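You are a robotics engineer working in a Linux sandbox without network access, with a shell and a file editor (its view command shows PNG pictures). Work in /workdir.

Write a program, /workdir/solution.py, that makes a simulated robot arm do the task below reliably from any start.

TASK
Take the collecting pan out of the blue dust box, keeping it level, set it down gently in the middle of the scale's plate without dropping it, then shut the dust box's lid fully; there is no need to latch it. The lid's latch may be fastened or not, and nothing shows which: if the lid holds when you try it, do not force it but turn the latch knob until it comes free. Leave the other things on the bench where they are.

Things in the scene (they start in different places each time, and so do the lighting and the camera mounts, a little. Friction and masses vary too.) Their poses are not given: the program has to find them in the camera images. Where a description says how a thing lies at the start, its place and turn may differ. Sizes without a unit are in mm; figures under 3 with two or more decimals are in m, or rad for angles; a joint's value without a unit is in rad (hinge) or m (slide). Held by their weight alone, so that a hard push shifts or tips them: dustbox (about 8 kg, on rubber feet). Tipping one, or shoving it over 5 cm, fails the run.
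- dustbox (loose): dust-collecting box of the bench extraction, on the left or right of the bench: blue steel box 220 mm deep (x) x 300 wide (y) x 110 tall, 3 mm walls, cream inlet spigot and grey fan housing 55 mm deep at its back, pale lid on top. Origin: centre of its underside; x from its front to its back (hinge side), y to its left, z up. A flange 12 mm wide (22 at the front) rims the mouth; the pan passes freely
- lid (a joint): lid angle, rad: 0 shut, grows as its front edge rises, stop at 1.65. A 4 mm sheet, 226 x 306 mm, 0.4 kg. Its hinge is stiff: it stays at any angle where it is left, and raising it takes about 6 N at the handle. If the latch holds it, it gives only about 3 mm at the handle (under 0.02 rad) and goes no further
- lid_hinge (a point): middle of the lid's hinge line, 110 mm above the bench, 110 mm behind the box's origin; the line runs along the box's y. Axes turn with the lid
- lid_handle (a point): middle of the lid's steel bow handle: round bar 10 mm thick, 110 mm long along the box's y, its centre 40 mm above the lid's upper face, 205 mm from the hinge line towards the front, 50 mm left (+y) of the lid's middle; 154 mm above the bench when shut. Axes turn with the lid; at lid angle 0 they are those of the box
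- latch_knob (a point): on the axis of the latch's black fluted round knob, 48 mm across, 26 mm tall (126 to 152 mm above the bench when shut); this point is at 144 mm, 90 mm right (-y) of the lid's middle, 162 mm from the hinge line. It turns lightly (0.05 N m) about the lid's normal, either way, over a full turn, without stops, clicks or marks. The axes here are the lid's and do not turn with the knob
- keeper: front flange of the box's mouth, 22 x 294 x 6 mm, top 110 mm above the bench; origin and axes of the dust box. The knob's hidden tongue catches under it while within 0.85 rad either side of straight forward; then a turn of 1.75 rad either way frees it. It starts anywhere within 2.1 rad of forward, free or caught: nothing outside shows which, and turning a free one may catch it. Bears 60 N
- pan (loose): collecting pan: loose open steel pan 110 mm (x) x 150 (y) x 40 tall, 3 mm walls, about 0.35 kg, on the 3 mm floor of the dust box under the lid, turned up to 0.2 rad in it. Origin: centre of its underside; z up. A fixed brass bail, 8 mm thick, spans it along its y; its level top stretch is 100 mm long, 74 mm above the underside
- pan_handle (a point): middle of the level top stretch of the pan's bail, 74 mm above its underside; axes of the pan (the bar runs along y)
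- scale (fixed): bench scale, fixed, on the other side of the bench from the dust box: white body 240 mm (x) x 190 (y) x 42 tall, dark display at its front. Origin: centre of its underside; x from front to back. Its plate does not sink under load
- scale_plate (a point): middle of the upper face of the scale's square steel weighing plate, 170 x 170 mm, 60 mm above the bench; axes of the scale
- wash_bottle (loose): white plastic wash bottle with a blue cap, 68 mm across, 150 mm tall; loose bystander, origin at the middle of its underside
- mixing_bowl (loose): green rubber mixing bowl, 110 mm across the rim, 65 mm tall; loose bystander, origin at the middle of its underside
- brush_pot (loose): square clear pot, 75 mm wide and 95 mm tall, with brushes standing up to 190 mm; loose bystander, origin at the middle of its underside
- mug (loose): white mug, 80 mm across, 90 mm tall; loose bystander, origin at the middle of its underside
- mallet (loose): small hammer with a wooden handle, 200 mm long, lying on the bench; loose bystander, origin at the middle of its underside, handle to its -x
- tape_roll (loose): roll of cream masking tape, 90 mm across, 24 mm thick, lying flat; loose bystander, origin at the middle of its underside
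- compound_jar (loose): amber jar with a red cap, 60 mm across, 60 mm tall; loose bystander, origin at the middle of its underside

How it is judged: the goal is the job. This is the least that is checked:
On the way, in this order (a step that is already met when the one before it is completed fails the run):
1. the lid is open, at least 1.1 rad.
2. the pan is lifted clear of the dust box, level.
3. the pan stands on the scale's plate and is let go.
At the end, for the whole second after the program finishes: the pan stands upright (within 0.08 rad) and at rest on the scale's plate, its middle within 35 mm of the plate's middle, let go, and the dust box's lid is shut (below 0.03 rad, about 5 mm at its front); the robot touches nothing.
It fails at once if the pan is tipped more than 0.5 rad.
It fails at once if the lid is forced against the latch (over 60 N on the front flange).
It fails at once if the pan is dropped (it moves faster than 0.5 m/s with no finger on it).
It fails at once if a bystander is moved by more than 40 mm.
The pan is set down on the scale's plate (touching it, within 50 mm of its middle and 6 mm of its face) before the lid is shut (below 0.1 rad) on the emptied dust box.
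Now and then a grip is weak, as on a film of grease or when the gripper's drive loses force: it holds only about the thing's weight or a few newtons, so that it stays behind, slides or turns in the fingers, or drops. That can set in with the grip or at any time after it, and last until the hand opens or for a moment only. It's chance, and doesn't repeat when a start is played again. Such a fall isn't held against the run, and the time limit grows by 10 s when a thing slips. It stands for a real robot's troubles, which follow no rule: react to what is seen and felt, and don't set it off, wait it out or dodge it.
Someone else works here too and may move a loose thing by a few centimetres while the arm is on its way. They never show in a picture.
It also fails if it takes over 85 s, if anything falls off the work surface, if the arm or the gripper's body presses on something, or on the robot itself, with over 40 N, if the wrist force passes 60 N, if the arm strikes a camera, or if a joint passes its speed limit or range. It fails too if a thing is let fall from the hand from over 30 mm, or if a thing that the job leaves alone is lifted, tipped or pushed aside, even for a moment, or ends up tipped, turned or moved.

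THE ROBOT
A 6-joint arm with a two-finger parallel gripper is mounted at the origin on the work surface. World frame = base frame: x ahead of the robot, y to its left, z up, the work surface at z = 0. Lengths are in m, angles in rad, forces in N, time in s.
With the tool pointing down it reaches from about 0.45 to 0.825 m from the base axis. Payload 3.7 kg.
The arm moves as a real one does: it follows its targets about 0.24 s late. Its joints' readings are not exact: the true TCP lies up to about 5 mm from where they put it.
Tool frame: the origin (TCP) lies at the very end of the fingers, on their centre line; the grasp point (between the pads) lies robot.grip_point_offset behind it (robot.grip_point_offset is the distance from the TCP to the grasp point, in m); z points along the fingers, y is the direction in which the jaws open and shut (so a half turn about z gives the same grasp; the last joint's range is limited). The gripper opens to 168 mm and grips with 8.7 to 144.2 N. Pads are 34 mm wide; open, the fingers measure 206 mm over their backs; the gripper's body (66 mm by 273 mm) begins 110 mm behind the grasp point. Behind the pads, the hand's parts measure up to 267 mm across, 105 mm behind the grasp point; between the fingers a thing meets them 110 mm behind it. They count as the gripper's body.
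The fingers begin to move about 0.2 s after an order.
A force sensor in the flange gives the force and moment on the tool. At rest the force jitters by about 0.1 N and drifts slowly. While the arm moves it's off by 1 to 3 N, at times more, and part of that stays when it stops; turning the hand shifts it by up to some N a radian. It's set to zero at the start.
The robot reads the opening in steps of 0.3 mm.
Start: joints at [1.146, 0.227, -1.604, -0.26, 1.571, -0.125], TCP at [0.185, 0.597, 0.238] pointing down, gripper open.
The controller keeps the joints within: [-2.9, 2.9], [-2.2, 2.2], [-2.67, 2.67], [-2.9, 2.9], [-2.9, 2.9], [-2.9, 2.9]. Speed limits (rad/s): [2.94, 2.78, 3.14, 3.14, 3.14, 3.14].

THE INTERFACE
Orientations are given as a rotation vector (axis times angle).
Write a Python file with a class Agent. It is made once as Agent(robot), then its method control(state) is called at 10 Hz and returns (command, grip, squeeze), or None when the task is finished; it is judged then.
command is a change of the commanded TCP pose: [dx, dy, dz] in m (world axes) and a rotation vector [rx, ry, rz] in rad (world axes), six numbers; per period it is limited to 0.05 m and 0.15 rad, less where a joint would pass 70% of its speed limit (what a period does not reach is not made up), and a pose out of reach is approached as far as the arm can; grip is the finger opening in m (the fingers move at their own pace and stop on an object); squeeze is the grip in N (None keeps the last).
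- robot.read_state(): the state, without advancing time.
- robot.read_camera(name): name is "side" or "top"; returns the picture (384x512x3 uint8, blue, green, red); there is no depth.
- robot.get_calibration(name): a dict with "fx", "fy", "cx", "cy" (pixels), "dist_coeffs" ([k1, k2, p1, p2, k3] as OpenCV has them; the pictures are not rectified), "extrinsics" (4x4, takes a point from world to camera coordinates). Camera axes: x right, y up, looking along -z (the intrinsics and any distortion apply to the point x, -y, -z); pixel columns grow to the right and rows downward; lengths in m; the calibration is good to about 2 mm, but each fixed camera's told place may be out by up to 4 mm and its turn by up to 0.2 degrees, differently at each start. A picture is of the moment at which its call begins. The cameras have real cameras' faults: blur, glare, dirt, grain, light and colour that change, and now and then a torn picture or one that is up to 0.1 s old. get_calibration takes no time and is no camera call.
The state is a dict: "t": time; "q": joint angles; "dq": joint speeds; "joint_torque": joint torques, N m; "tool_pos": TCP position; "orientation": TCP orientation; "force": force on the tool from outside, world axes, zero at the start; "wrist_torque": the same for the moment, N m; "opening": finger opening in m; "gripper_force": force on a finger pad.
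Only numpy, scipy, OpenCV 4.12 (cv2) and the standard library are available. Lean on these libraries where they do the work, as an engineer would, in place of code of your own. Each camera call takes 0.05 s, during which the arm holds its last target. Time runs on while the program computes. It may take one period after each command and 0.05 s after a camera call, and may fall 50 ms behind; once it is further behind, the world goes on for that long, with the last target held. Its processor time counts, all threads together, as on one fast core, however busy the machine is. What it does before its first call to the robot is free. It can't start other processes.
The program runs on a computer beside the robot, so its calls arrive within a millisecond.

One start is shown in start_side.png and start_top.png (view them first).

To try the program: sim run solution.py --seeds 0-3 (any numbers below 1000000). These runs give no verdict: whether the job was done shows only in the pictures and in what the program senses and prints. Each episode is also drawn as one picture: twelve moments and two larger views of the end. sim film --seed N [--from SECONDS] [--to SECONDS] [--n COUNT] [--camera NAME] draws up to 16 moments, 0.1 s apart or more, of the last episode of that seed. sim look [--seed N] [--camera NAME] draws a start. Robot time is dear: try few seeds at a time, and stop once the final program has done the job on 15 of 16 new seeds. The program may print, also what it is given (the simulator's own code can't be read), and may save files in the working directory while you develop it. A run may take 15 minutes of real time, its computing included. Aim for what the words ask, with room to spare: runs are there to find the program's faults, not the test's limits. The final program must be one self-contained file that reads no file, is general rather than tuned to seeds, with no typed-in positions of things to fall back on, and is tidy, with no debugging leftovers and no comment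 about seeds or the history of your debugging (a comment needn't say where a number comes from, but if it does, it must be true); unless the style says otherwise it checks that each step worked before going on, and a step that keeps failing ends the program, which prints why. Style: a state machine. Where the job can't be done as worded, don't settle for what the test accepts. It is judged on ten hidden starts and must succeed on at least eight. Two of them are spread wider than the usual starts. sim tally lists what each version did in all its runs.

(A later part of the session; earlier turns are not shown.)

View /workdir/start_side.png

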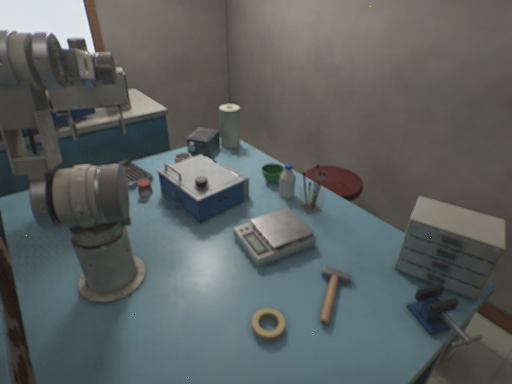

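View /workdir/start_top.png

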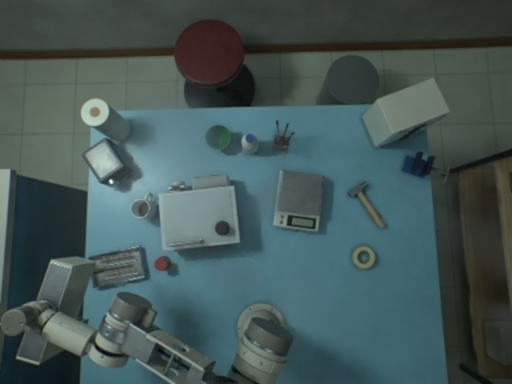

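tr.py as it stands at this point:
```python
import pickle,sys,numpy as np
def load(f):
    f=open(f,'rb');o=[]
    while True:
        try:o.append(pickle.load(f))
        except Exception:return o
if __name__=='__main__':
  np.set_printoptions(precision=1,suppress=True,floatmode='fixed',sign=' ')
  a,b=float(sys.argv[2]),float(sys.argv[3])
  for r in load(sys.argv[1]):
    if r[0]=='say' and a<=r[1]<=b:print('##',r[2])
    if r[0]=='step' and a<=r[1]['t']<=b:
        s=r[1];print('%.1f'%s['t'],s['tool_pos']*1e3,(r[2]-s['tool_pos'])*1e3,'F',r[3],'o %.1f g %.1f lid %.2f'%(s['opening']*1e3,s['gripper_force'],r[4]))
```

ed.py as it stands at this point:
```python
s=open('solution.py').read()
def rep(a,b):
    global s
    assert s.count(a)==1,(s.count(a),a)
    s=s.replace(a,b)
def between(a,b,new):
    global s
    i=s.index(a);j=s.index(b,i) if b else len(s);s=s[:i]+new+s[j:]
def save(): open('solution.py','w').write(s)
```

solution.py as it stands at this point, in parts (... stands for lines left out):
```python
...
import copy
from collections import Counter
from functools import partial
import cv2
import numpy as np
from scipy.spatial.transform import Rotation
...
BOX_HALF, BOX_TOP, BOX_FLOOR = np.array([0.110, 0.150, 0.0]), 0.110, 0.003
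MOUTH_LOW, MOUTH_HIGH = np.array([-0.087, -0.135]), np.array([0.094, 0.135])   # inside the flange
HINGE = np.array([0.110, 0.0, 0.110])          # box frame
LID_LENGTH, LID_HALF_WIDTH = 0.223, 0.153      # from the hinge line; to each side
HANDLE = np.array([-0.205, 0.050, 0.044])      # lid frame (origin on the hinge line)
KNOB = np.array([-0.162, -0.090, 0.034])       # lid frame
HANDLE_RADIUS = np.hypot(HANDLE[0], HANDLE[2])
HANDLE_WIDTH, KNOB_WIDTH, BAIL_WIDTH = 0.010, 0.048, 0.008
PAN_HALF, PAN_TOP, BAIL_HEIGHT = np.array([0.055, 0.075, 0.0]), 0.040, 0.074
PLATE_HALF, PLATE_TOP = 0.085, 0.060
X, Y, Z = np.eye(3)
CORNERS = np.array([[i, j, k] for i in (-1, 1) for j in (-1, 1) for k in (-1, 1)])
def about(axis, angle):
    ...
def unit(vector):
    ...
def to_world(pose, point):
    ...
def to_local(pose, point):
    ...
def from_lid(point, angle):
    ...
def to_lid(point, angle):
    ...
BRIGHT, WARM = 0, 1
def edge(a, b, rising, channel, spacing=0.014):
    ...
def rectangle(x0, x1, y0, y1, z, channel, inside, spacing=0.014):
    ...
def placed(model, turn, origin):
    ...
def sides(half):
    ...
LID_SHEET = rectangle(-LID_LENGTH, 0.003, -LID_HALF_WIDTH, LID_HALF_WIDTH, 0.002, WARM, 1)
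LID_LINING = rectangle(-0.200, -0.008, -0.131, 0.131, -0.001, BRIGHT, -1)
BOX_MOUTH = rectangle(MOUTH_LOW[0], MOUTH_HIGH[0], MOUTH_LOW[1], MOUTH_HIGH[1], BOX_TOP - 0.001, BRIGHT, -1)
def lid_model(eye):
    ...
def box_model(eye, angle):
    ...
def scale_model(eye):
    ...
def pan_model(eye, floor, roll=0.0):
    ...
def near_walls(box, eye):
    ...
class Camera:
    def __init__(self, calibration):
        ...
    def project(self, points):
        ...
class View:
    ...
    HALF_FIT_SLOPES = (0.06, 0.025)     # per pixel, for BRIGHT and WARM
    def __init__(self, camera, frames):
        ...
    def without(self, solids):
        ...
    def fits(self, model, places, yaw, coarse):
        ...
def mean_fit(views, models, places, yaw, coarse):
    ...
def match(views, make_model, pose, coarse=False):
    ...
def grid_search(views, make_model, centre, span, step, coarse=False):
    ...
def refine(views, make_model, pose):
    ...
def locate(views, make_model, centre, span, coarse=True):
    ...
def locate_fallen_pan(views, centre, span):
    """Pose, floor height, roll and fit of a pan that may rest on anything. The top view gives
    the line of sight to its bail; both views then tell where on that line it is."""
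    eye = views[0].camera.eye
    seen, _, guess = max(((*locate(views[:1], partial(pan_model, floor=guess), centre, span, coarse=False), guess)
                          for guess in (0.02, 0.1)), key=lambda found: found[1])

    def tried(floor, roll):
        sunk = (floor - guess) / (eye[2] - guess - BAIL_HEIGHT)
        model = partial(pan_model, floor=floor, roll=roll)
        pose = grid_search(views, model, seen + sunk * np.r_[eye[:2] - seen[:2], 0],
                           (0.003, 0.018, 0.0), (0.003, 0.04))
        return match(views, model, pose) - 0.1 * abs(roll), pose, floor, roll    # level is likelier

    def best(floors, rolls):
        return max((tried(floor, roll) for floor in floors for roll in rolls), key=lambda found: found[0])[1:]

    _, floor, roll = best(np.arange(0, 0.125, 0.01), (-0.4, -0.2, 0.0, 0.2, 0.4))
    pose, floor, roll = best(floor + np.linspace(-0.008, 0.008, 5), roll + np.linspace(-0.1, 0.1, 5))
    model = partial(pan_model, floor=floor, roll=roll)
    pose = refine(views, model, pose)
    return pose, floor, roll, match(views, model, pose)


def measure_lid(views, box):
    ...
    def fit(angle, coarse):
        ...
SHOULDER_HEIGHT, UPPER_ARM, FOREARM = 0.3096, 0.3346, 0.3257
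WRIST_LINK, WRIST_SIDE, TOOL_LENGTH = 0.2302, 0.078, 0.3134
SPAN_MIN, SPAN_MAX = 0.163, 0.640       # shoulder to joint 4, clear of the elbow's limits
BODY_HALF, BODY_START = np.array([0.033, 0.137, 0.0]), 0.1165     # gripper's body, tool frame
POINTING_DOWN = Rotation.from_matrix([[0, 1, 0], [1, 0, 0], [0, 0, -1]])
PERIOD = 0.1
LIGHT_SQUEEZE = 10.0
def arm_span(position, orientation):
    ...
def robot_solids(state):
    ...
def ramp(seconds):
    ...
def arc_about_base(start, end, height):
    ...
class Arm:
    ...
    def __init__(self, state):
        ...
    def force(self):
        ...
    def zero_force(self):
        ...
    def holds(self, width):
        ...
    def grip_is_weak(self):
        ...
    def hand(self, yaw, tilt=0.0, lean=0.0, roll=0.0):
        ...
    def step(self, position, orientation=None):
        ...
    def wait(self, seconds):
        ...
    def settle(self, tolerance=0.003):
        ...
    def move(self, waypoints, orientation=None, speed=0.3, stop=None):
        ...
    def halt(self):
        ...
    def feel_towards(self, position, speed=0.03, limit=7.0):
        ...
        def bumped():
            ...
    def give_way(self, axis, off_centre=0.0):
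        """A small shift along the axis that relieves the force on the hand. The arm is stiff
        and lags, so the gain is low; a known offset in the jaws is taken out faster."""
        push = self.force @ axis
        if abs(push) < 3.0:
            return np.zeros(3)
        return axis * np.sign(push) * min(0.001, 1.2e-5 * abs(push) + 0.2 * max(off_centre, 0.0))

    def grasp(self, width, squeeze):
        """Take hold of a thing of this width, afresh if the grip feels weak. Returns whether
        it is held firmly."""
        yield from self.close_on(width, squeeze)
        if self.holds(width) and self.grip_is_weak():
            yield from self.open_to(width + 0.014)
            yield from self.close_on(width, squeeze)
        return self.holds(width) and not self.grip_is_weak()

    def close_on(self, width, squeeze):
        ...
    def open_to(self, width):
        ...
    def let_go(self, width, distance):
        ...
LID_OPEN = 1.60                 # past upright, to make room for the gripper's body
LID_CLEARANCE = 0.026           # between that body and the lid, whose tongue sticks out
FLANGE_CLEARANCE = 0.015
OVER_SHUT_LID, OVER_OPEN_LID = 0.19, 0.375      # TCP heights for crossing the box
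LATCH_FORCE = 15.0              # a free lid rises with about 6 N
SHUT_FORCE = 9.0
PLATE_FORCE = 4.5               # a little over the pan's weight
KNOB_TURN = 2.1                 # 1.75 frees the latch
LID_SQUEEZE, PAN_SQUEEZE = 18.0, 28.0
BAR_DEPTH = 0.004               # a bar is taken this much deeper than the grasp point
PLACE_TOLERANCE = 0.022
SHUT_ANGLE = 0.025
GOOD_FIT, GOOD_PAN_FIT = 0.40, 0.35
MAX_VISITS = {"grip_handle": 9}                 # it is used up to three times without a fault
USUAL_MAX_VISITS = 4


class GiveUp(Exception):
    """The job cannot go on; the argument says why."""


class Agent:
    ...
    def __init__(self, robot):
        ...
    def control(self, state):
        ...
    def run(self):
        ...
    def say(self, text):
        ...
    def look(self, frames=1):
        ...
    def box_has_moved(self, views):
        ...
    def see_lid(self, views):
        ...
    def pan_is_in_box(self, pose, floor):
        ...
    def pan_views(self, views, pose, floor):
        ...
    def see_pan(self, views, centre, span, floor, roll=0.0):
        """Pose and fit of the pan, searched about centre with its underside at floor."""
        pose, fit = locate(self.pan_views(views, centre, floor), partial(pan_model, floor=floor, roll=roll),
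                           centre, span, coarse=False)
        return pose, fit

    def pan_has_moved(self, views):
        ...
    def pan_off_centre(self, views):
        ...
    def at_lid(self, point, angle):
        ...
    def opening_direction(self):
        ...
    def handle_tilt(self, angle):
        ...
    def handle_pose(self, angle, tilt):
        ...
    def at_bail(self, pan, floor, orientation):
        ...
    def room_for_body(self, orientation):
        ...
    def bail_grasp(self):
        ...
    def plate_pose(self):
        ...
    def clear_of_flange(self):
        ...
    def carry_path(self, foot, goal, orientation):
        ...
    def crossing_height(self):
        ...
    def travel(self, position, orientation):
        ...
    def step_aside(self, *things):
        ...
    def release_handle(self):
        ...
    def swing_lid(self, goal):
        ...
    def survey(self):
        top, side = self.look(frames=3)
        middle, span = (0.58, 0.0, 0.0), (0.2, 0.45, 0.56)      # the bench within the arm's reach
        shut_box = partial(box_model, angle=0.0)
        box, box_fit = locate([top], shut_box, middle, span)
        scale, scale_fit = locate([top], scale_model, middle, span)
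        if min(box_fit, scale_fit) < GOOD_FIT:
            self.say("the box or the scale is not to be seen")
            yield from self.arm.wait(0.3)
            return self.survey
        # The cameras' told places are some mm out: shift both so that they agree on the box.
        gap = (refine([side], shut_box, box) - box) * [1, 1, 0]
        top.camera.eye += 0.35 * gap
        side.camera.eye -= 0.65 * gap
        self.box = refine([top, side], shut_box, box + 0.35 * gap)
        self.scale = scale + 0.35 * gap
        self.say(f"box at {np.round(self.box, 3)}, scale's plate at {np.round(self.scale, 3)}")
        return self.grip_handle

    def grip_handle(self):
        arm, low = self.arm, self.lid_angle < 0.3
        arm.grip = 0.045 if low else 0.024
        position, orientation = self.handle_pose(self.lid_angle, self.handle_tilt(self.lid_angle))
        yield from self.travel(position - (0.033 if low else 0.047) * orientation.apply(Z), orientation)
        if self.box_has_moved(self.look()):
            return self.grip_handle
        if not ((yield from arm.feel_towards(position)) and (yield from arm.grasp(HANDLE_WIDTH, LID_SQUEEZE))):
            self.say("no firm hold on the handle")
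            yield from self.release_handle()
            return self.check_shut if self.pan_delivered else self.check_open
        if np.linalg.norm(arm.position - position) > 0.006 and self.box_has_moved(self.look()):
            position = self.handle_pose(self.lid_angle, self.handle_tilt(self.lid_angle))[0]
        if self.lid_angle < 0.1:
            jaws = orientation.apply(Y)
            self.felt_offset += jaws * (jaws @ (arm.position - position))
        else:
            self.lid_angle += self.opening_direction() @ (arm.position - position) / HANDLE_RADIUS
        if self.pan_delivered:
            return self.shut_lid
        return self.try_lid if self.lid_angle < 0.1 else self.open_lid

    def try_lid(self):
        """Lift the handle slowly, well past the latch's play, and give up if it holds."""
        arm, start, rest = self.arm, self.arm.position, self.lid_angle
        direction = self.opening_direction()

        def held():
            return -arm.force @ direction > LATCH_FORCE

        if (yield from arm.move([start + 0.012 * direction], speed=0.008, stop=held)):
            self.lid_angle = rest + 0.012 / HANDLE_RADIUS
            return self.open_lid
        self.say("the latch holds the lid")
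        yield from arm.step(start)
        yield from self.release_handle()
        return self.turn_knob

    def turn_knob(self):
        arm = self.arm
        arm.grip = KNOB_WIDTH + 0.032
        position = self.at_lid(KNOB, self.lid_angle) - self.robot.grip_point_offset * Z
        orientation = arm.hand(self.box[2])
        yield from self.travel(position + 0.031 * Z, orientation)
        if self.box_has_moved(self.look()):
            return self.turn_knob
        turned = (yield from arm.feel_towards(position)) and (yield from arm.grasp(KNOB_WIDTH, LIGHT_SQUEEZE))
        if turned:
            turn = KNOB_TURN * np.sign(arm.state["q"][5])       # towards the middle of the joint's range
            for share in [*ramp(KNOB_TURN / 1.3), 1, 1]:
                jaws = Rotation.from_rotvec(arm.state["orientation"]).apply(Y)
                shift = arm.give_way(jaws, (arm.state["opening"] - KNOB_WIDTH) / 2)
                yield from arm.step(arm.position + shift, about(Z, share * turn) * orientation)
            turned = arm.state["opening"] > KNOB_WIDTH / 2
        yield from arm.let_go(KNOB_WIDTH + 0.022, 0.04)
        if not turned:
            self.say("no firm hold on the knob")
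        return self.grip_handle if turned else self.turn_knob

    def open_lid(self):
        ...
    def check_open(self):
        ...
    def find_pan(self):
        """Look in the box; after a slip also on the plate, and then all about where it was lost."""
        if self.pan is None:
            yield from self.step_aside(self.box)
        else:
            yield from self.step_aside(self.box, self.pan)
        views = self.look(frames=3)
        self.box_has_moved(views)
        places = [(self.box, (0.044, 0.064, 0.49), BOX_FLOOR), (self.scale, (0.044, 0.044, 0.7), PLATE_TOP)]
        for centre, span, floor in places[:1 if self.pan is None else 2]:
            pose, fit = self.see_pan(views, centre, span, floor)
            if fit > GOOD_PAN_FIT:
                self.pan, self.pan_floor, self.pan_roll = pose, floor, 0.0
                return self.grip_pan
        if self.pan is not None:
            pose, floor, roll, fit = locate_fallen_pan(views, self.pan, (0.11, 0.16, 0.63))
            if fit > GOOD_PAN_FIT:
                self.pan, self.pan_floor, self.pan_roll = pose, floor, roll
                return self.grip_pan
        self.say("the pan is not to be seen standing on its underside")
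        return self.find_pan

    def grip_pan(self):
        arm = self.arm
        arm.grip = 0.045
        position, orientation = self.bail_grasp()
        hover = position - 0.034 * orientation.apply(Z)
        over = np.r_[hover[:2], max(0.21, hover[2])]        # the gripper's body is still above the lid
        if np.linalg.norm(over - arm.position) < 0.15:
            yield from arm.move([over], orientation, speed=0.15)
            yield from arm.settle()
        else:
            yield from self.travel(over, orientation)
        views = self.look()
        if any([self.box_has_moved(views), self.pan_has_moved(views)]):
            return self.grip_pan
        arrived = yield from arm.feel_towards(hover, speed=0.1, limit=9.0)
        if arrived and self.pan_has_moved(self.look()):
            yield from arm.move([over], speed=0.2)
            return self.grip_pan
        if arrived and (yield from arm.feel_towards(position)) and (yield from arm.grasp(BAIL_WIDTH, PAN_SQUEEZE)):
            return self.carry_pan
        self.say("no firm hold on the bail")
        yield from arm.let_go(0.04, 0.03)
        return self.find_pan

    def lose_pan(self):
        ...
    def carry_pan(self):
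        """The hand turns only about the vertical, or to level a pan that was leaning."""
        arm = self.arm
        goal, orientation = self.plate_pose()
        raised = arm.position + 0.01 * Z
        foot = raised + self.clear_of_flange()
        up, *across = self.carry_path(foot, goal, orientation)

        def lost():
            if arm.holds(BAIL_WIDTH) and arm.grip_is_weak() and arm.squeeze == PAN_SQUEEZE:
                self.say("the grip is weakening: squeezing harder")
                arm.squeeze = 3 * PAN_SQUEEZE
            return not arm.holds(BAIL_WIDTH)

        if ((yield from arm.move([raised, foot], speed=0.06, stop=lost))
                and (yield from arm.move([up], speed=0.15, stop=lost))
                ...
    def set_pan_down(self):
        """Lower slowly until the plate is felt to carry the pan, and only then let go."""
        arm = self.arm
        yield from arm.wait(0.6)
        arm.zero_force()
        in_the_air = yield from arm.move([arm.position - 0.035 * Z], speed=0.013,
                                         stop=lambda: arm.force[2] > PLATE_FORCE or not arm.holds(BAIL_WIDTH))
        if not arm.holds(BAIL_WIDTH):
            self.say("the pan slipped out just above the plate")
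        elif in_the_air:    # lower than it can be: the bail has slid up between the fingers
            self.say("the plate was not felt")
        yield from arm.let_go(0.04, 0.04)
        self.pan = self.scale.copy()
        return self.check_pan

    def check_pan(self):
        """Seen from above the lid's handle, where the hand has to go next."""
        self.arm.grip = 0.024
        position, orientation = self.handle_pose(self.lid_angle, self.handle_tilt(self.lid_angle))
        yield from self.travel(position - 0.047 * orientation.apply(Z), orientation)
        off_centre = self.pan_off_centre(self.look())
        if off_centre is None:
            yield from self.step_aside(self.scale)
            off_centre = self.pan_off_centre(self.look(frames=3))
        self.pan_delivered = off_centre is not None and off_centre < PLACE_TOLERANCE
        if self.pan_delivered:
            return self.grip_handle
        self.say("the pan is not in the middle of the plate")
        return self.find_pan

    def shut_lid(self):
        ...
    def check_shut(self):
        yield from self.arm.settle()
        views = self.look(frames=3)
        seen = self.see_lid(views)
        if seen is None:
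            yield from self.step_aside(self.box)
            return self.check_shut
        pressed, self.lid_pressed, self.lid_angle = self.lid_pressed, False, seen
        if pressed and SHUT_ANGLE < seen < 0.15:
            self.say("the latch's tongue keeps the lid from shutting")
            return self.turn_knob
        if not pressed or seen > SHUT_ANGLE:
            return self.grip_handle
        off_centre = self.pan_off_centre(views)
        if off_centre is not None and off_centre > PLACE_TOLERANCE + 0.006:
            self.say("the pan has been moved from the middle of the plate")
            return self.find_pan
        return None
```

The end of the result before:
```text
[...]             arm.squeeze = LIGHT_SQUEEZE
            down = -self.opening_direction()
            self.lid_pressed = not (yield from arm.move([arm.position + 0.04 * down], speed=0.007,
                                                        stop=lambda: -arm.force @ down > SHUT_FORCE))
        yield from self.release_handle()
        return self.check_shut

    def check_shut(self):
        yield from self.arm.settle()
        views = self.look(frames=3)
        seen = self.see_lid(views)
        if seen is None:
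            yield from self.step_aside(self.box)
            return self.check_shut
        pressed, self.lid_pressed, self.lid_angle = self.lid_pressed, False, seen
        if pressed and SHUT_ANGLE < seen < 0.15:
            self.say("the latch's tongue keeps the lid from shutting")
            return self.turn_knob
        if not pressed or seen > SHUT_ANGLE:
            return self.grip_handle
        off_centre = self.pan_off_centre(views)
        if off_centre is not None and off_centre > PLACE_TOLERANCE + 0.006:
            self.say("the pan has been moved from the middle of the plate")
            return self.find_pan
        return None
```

```bash
cd /workdir; python3 - <<'E'
from tr import *
import glob,os
for f in sorted(glob.glob('d/r*.pk'),key=os.path.getmtime):
    R=load(f);S=[r for r in R if r[0]=='step' and r[5]];o=[]
    for i in range(3,len(S)):
        if all(x[5][1]==0 and x[5][2]==S[i-1][5][2] for x in S[i-3:i]) and S[i-2][1]['gripper_force']>5 and S[i][1]['opening']>.004: o.append((round(S[i][1]['gripper_force']/S[i-1][5][2],2),round(S[i][1]['t'],1)))
    cur=None;P=[];T=[];held=False
    for r in R:
        if r[0]=='say' and ' ' not in r[2]:
            cur=r[2]
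            if cur=='try_lid':T=[]
        if r[0]=='step' and cur=='shut_lid' and r[4]<.051 and r[5][1]==0:P.append(r[3]@[.21,0,.98])
        if r[0]=='step' and cur=='try_lid':T.append(-r[3]@[.21,0,.98])
    print(f,min(o),'press %.1f'%(max(P[5:-4]) if len(P)>10 else -9),'free try %.1f'%max(T))
E
```

```text
d/r5676.pk (1.0, 5.7) press -9.0 free try 8.3
d/r3861.pk (1.0, 6.5) press -9.0 free try 8.0
d/r25304.pk (0.99, 14.3) press 1.5 free try 7.9
d/r12834.pk (1.0, 6.5) press 0.5 free try 8.0
d/r36845.pk (1.0, 6.3) press 1.1 free try 7.8
d/r25332.pk (1.0, 6.3) press 1.1 free try 8.3
d/r7004.pk (0.88, 54.0) press 1.5 free try 7.5
d/r4852.pk (0.86, 40.9) press 1.0 free try 8.8
d/r10029.pk (0.99, 39.5) press 1.0 free try 8.3
d/r17379.pk (0.99, 5.5) press 1.2 free try 7.5
d/r33422.pk (1.0, 6.5) press 0.9 free try 7.9
d/r25945.pk (1.0, 4.9) press 0.6 free try 8.5
d/r1053.pk (0.99, 11.6) press 1.0 free try 8.1
d/r1042.pk (0.0, 24.0) press 1.2 free try 8.2
d/r15397.pk (0.03, 45.1) press 1.3 free try 8.8
d/r3466.pk (0.42, 22.1) press 0.2 free try 7.8
d/r26803.pk (0.0, 6.3) press 0.5 free try 6.9
d/r5130.pk (0.0, 24.1) press 1.4 free try 7.7
d/r17505.pk (0.0, 36.9) press -9.0 free try 8.0
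d/r10916.pk (0.0, 25.7) press 0.8 free try 8.3
d/r8319.pk (0.43, 21.4) press 1.1 free try 7.7
```

```bash
cd /workdir; python3 - <<'E'
from ed import *
between("    seen, _, guess = max(","    def tried",'''    sightings = {guess: locate(views[:1], partial(pan_model, floor=guess), centre, span, coarse=False)
                 for guess in (0.02, 0.1)}
    guess = max(sightings, key=lambda height: sightings[height][1])
    seen = sightings[guess][0]

''')
rep("        if not ((yield from arm.feel_towards(position)) and (yield from arm.grasp(HANDLE_WIDTH, LID_SQUEEZE))):","        if not (yield from arm.take(position, HANDLE_WIDTH, LID_SQUEEZE)):")
rep("(yield from arm.feel_towards(position)) and (yield from arm.grasp(BAIL_WIDTH, PAN_SQUEEZE))","(yield from arm.take(position, BAIL_WIDTH, PAN_SQUEEZE))")
rep("(yield from arm.feel_towards(position)) and (yield from arm.grasp(KNOB_WIDTH, LIGHT_SQUEEZE))","yield from arm.take(position, KNOB_WIDTH, LIGHT_SQUEEZE)")
between("    def grasp(self","        yield from self.close_on",'''    def take(self, position, width, squeeze):
        """Feel down to position and grip a thing of this width, afresh if the grip feels weak.
        Returns whether it is held firmly."""
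        if not (yield from self.feel_towards(position)):
            return False
''')
rep('''        pose, fit = locate(self.pan_views(views, centre, floor), partial(pan_model, floor=floor, roll=roll),
                           centre, span, coarse=False)
        return pose, fit
''','''        model = partial(pan_model, floor=floor, roll=roll)
        return locate(self.pan_views(views, centre, floor), model, centre, span, coarse=False)
''')
rep('''        if self.pan is None:
            yield from self.step_aside(self.box)
        else:
            yield from self.step_aside(self.box, self.pan)
        views = self.look(frames=3)
        self.box_has_moved(views)
        places = [(self.box, (0.044, 0.064, 0.49), BOX_FLOOR), (self.scale, (0.044, 0.044, 0.7), PLATE_TOP)]
        for centre, span, floor in places[:1 if self.pan is None else 2]:
''','''        seen_before = self.pan is not None
        yield from self.step_aside(self.box, self.pan if seen_before else self.box)
        views = self.look(frames=3)
        self.box_has_moved(views)
        places = [(self.box, (0.044, 0.064, 0.49), BOX_FLOOR)]
        if seen_before:
            places.append((self.scale, (0.044, 0.044, 0.7), PLATE_TOP))
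        for centre, span, floor in places:
''')
rep("        if self.pan is not None:\n            pose, floor, roll","        if seen_before:\n            pose, floor, roll")
rep("if pressed and SHUT_ANGLE < seen < 0.15:","if pressed and 0.045 < seen < 0.15:")
rep("USUAL_MAX_VISITS = 4","USUAL_MAX_VISITS = 5")
rep("and give up if it holds.","and stop pulling if it holds.")
rep('''        """Seen from above the lid's handle, where the hand has to go next."""''','''        """Look at the plate while the hand waits above the lid's handle, its next task."""''')
rep('''        return not arm.holds(BAIL_WIDTH)

''','''        return not arm.holds(BAIL_WIDTH)

''')
rep("        def lost():\n","        def lost():\n            \"\"\"Also answers a sagging grip by squeezing harder.\"\"\"\n")
rep("        self.say(f\"box at","        self.say(f\"box at")
rep("        self.pan = self.scale.copy()\n","        self.pan = self.scale.copy()        # where to look first if it is not on the plate\n")
save()
E
python3 -m pyflakes solution.py 2>/dev/null; awk 'length>110' solution.py; grep -n -i -E "dbg|seed|debug" solution.py; sim run solution.py --seeds 100-103 > f1.txt; cat f1.txt | grep -v -E "s  (survey|grip_|try_|check_|find_|open_|carry|set_|shut_)"
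```

```text
seed 100: ran (58.57 s, 0.77 s of it while the program computed)
  peaks (forces smoothed over 0.04 s; joint_speed as a share of its limit): {'wrist_N': 36.44, 'joint_speed': 0.4}
  printed:
      0.0 s  box at [ 0.541 -0.17  -0.115], scale's plate at [0.554 0.195 0.24 ]
      8.2 s  the latch holds the lid
      9.1 s  turn_knob
     29.6 s  lid seen at 1.61 rad
     56.9 s  lid seen at 0.00 rad
     56.9 s  done: the pan is on the scale and the lid is shut
seed 101: ran (44.97 s, 0.77 s of it while the program computed)
  peaks (forces smoothed over 0.04 s; joint_speed as a share of its limit): {'wrist_N': 21.55, 'joint_speed': 0.37}
  printed:
      0.0 s  box at [0.518 0.236 0.02 ], scale's plate at [ 0.556 -0.194 -0.065]
     14.8 s  lid seen at 1.60 rad
     43.3 s  lid seen at 0.00 rad
     43.3 s  done: the pan is on the scale and the lid is shut
seed 102: ran (58.8 s, 0.6 s of it while the program computed)
  peaks (forces smoothed over 0.04 s; joint_speed as a share of its limit): {'wrist_N': 30.43, 'joint_speed': 0.39}
  printed:
      0.0 s  box at [ 0.529 -0.253 -0.05 ], scale's plate at [0.547 0.193 0.045]
      8.3 s  the latch holds the lid
      9.2 s  turn_knob
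     29.3 s  lid seen at 1.61 rad
     36.4 s  the grip is weakening: squeezing harder
     57.1 s  lid seen at 0.00 rad
     57.1 s  done: the pan is on the scale and the lid is shut
seed 103: ran (44.78 s, 0.88 s of it while the program computed)
  peaks (forces smoothed over 0.04 s; joint_speed as a share of its limit): {'wrist_N': 21.5, 'joint_speed': 0.39}
  printed:
      0.0 s  box at [0.514 0.297 0.095], scale's plate at [ 0.53  -0.187  0.11 ]
     13.8 s  lid seen at 1.61 rad
     43.1 s  lid seen at 0.00 rad
     43.1 s  done: the pan is on the scale and the lid is shut
seed 100 drawn, picture: /workdir/pics/film_40_100.png
seed 101 drawn, picture: /workdir/pics/film_40_101.png
seed 102 drawn, picture: /workdir/pics/film_40_102.png
seed 103 drawn, picture: /workdir/pics/film_40_103.png
4 run
```

```bash
cd /workdir; sim run solution.py --seeds 104-109 > f2.txt; cat f2.txt | grep -v -E "s  (survey|grip_|try_|check_|find_|open_|carry|set_|shut_)|drawn|printed"; sim film --seed 102 --from 35 --to 44 --n 12
```

View /workdir/pics/film_40_102.png

```text
seed 104: ran (46.13 s, 0.63 s of it while the program computed)
  peaks (forces smoothed over 0.04 s; joint_speed as a share of its limit): {'wrist_N': 23.43, 'joint_speed': 0.41}
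      0.0 s  box at [ 0.512 -0.27  -0.09 ], scale's plate at [ 0.528  0.202 -0.055]
     16.0 s  lid seen at 1.61 rad
     44.4 s  lid seen at 0.00 rad
     44.4 s  done: the pan is on the scale and the lid is shut
seed 105: ran (44.13 s, 0.92 s of it while the program computed)
  peaks (forces smoothed over 0.04 s; joint_speed as a share of its limit): {'wrist_N': 22.53, 'joint_speed': 0.47}
      0.0 s  box at [ 0.561 -0.147  0.   ], scale's plate at [0.538 0.181 0.025]
     15.3 s  lid seen at 1.61 rad
     42.4 s  lid seen at 0.00 rad
     42.4 s  done: the pan is on the scale and the lid is shut
seed 106: ran (44.17 s, 0.67 s of it while the program computed)
  peaks (forces smoothed over 0.04 s; joint_speed as a share of its limit): {'wrist_N': 22.23, 'joint_speed': 0.42}
      0.0 s  box at [ 0.566  0.109 -0.005], scale's plate at [ 0.557 -0.216 -0.17 ]
     14.9 s  lid seen at 1.61 rad
     42.5 s  lid seen at 0.00 rad
     42.5 s  done: the pan is on the scale and the lid is shut
seed 107: ran (45.51 s, 0.81 s of it while the program computed)
  peaks (forces smoothed over 0.04 s; joint_speed as a share of its limit): {'wrist_N': 25.2, 'joint_speed': 0.43}
      0.0 s  box at [ 0.457 -0.264  0.055], scale's plate at [0.538 0.171 0.27 ]
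     15.6 s  lid seen at 1.61 rad
     43.8 s  lid seen at 0.00 rad
     43.8 s  done: the pan is on the scale and the lid is shut
seed 108: ran (44.26 s, 0.66 s of it while the program computed)
  peaks (forces smoothed over 0.04 s; joint_speed as a share of its limit): {'wrist_N': 22.58, 'joint_speed': 0.53}
      0.0 s  box at [ 0.57  -0.151 -0.035], scale's plate at [0.528 0.177 0.235]
     15.3 s  lid seen at 1.62 rad
     42.6 s  lid seen at 0.00 rad
     42.6 s  done: the pan is on the scale and the lid is shut
seed 109: ran (42.73 s, 0.53 s of it while the program computed)
  peaks (forces smoothed over 0.04 s; joint_speed as a share of its limit): {'wrist_N': 22.49, 'joint_speed': 0.5}
      0.0 s  box at [ 0.519  0.11  -0.04 ], scale's plate at [ 0.538 -0.175  0.015]
     14.3 s  lid seen at 1.61 rad
     41.0 s  lid seen at 0.00 rad
     41.0 s  done: the pan is on the scale and the lid is shut
6 run
picture: /workdir/pics/part_1_102.png
```

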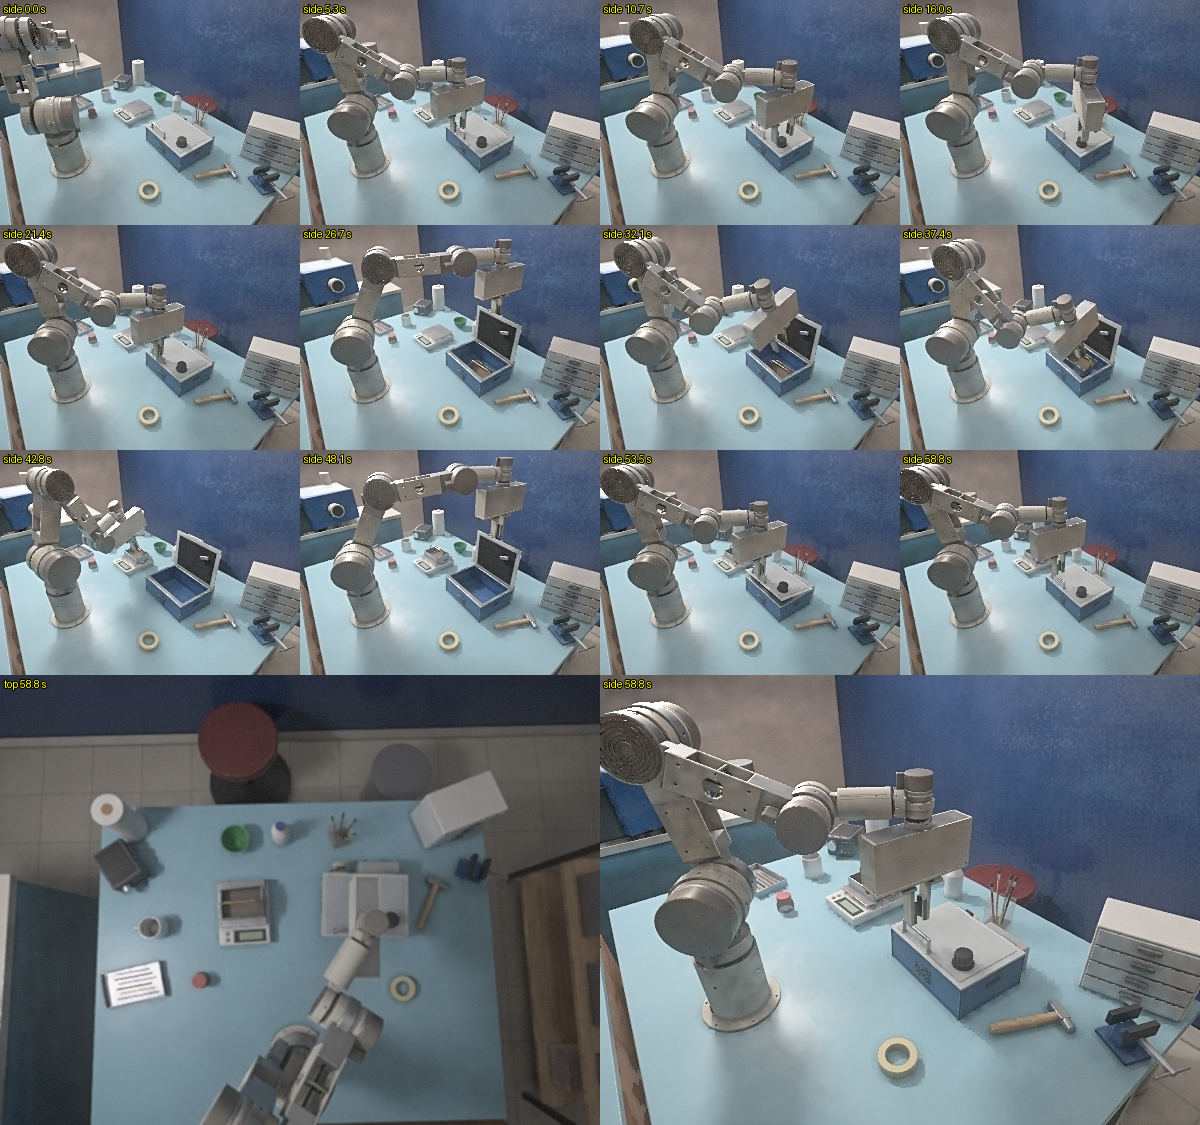

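```bash
cd /workdir; sim run solution.py --seeds 110-115 > f3.txt; cat f3.txt | grep -v -E "s  (survey|grip_|try_|check_|find_|open_|carry|set_|shut_)|drawn|printed"; sim tally; python3 - <<'E'
import cv2,numpy as np,glob
o=[]
for s in range(100,116):
    i=cv2.imread(glob.glob('pics/film_*_%d.png'%s)[0])[675:]
    o.append(np.hstack([i[140:330,110:490],i[140:350,810:1110][10:200]]))
o+=[0*o[0]]*2
cv2.imwrite('m.png',np.vstack([np.hstack(o[i:i+3]) for i in range(0,18,3)]))
E
```

View /workdir/m.png

View /workdir/pics/part_1_102.png

```text
seed 110: ran (57.28 s, 0.47 s of it while the program computed)
  peaks (forces smoothed over 0.04 s; joint_speed as a share of its limit): {'wrist_N': 26.41, 'joint_speed': 0.42}
      0.0 s  box at [0.549 0.124 0.005], scale's plate at [ 0.55  -0.181  0.135]
      7.5 s  the latch holds the lid
      8.4 s  turn_knob
     28.3 s  lid seen at 1.61 rad
     55.6 s  lid seen at 0.00 rad
     55.6 s  done: the pan is on the scale and the lid is shut
seed 111: ran (59.17 s, 0.67 s of it while the program computed)
  peaks (forces smoothed over 0.04 s; joint_speed as a share of its limit): {'wrist_N': 31.37, 'joint_speed': 0.42}
      0.0 s  box at [ 0.482 -0.317  0.04 ], scale's plate at [0.55  0.174 0.27 ]
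      8.8 s  the latch holds the lid
      9.7 s  turn_knob
     29.4 s  lid seen at 1.60 rad
     57.5 s  lid seen at 0.00 rad
     57.5 s  done: the pan is on the scale and the lid is shut
seed 112: ran (45.23 s, 0.83 s of it while the program computed)
  peaks (forces smoothed over 0.04 s; joint_speed as a share of its limit): {'wrist_N': 22.67, 'joint_speed': 0.43}
      0.0 s  box at [ 0.545 -0.201 -0.115], scale's plate at [ 0.522  0.19  -0.13 ]
     15.5 s  lid seen at 1.61 rad
     43.5 s  lid seen at 0.00 rad
     43.5 s  done: the pan is on the scale and the lid is shut
seed 113: ran (45.15 s, 0.65 s of it while the program computed)
  peaks (forces smoothed over 0.04 s; joint_speed as a share of its limit): {'wrist_N': 26.34, 'joint_speed': 0.39}
      0.0 s  box at [ 0.489 -0.318  0.025], scale's plate at [ 0.539  0.211 -0.195]
     15.3 s  lid seen at 1.60 rad
     43.3 s  lid seen at 0.00 rad
     43.3 s  done: the pan is on the scale and the lid is shut
seed 114: ran (44.57 s, 0.87 s of it while the program computed)
  peaks (forces smoothed over 0.04 s; joint_speed as a share of its limit): {'wrist_N': 23.5, 'joint_speed': 0.4}
      0.0 s  box at [0.487 0.247 0.045], scale's plate at [ 0.549 -0.208  0.015]
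     14.6 s  lid seen at 1.61 rad
     42.8 s  lid seen at 0.00 rad
     42.8 s  done: the pan is on the scale and the lid is shut
seed 115: ran (44.68 s, 0.47 s of it while the program computed)
  peaks (forces smoothed over 0.04 s; joint_speed as a share of its limit): {'wrist_N': 22.63, 'joint_speed': 0.38}
      0.0 s  box at [0.568 0.232 0.08 ], scale's plate at [ 0.547 -0.182 -0.035]
     14.7 s  lid seen at 1.61 rad
     43.0 s  lid seen at 0.00 rad
     43.0 s  done: the pan is on the scale and the lid is shut
6 run
version 1, probe.py: 2 runs, on seeds 0-1; peak wrist force 0 N, highest fall 0 mm, largest shift of a thing to be left alone 0 mm
version 2, probe2.py: 1 runs, on seeds 3; peak wrist force 4 N, highest fall 0 mm, largest shift of a thing to be left alone 0 mm
version 3, probe.py: 8 runs, on seeds 4-11; peak wrist force 0 N, highest fall 0 mm, largest shift of a thing to be left alone 0 mm
version 4, dev.py: 2 runs, on seeds 4-5; peak wrist force 40 N, highest fall 0 mm, largest shift of a thing to be left alone 0 mm
version 5, dev.py: 3 runs, on seeds 0-2; peak wrist force 38 N, highest fall 0 mm, largest shift of a thing to be left alone 0 mm
version 6, dev.py: 4 runs, on seeds 0,6-8; peak wrist force 40 N, highest fall 0 mm, largest shift of a thing to be left alone 0 mm
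version 7, dev.py: 6 runs, on seeds 9-14; peak wrist force 27 N, highest fall 0 mm, largest shift of a thing to be left alone 0 mm
version 8, devf.py: 6 runs, on seeds 15-20; peak wrist force 62 N, highest fall 69 mm, largest shift of a thing to be left alone 0 mm
version 9, devf.py: 2 runs, on seeds 18-19; peak wrist force 24 N, highest fall 46 mm, largest shift of a thing to be left alone 0 mm
version 10, devf.py: 2 runs, on seeds 1,21; peak wrist force 23 N, highest fall 56 mm, largest shift of a thing to be left alone 0 mm
version 11, solution.py as it stands: 16 runs, on seeds 100-115; peak wrist force 36 N, highest fall 0 mm, largest shift of a thing to be left alone 0 mm
```

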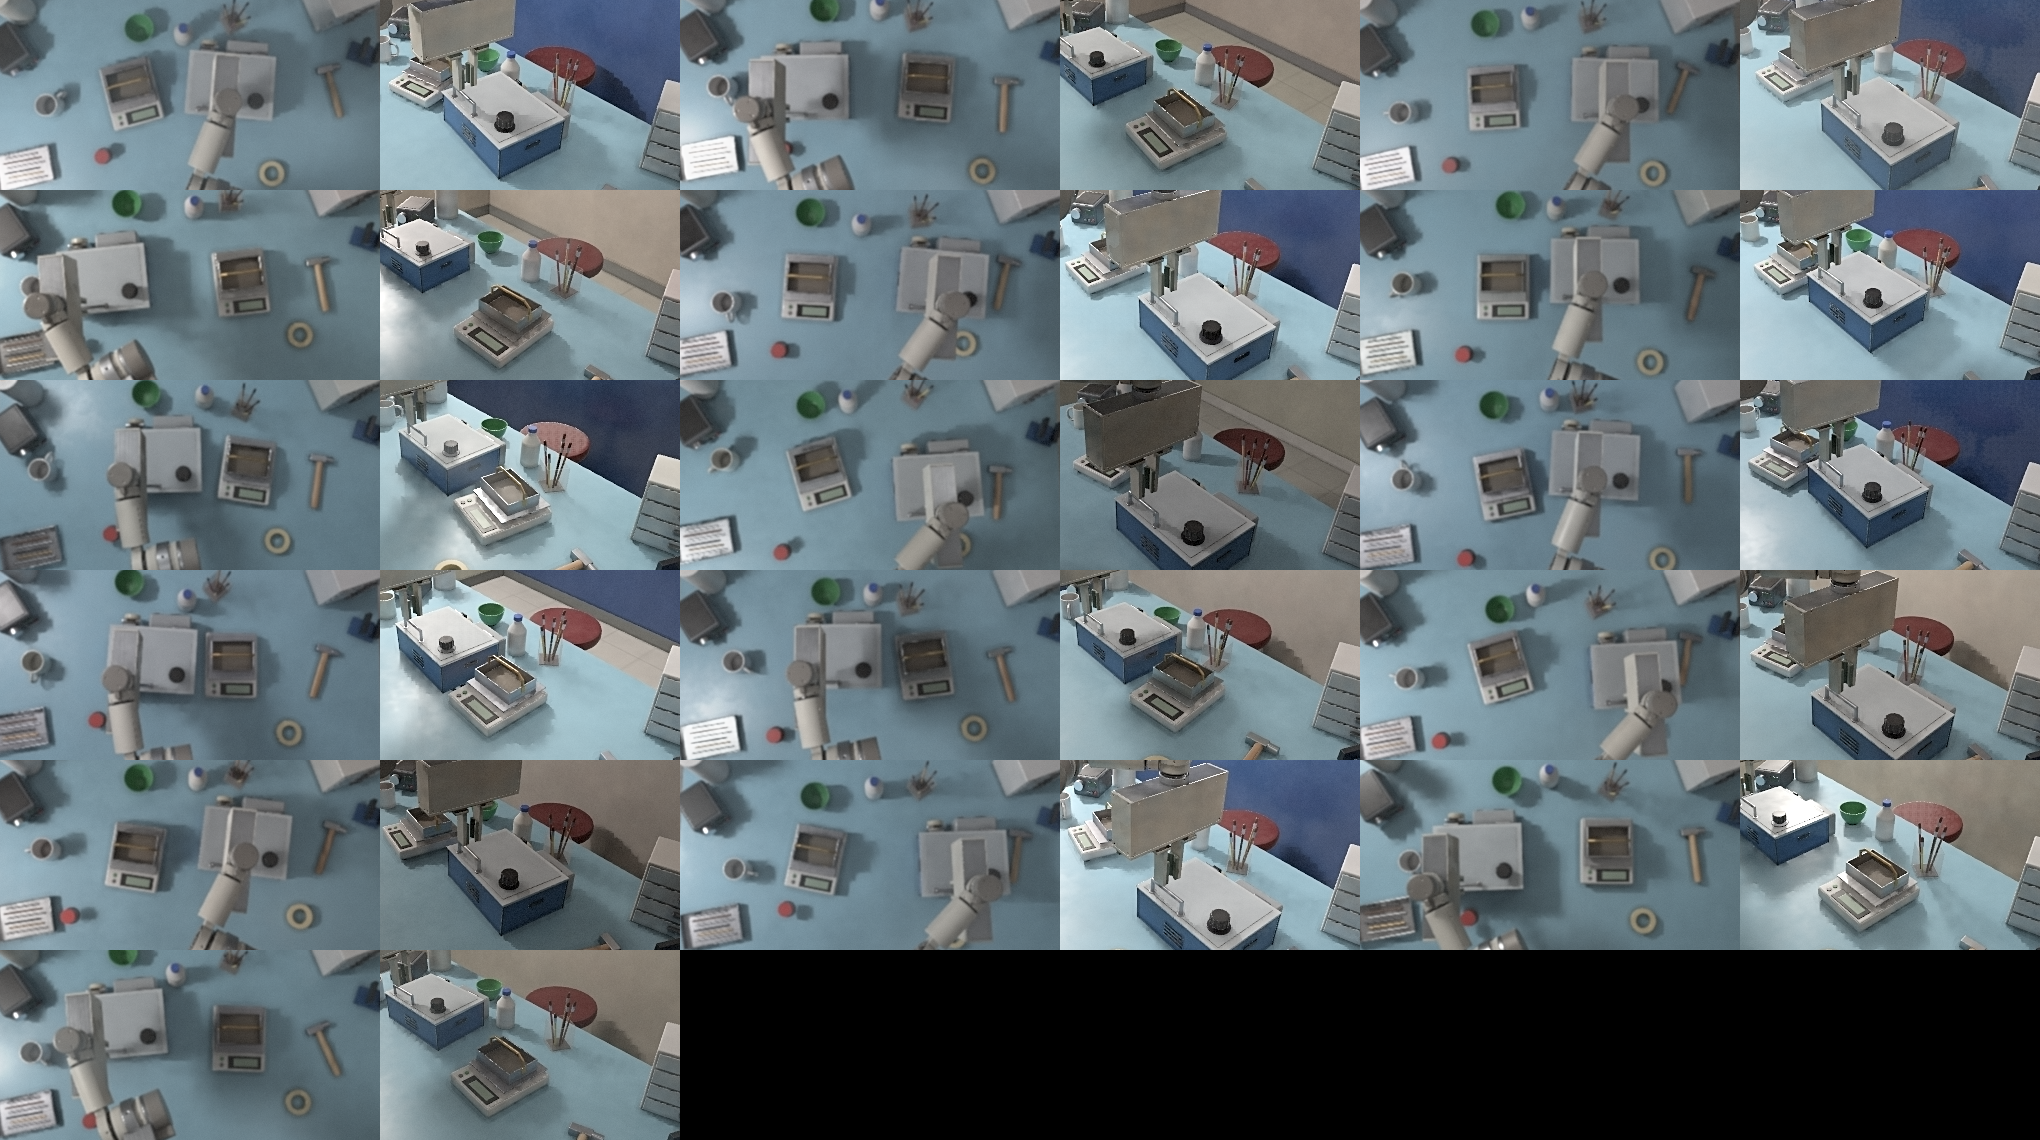

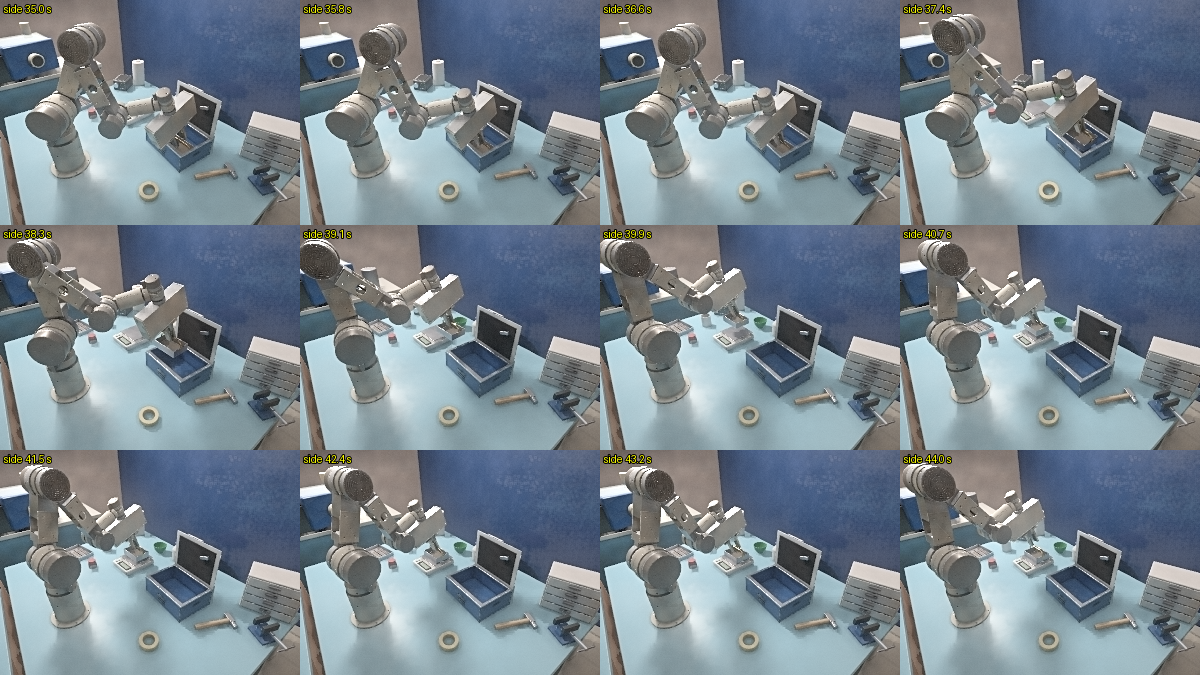

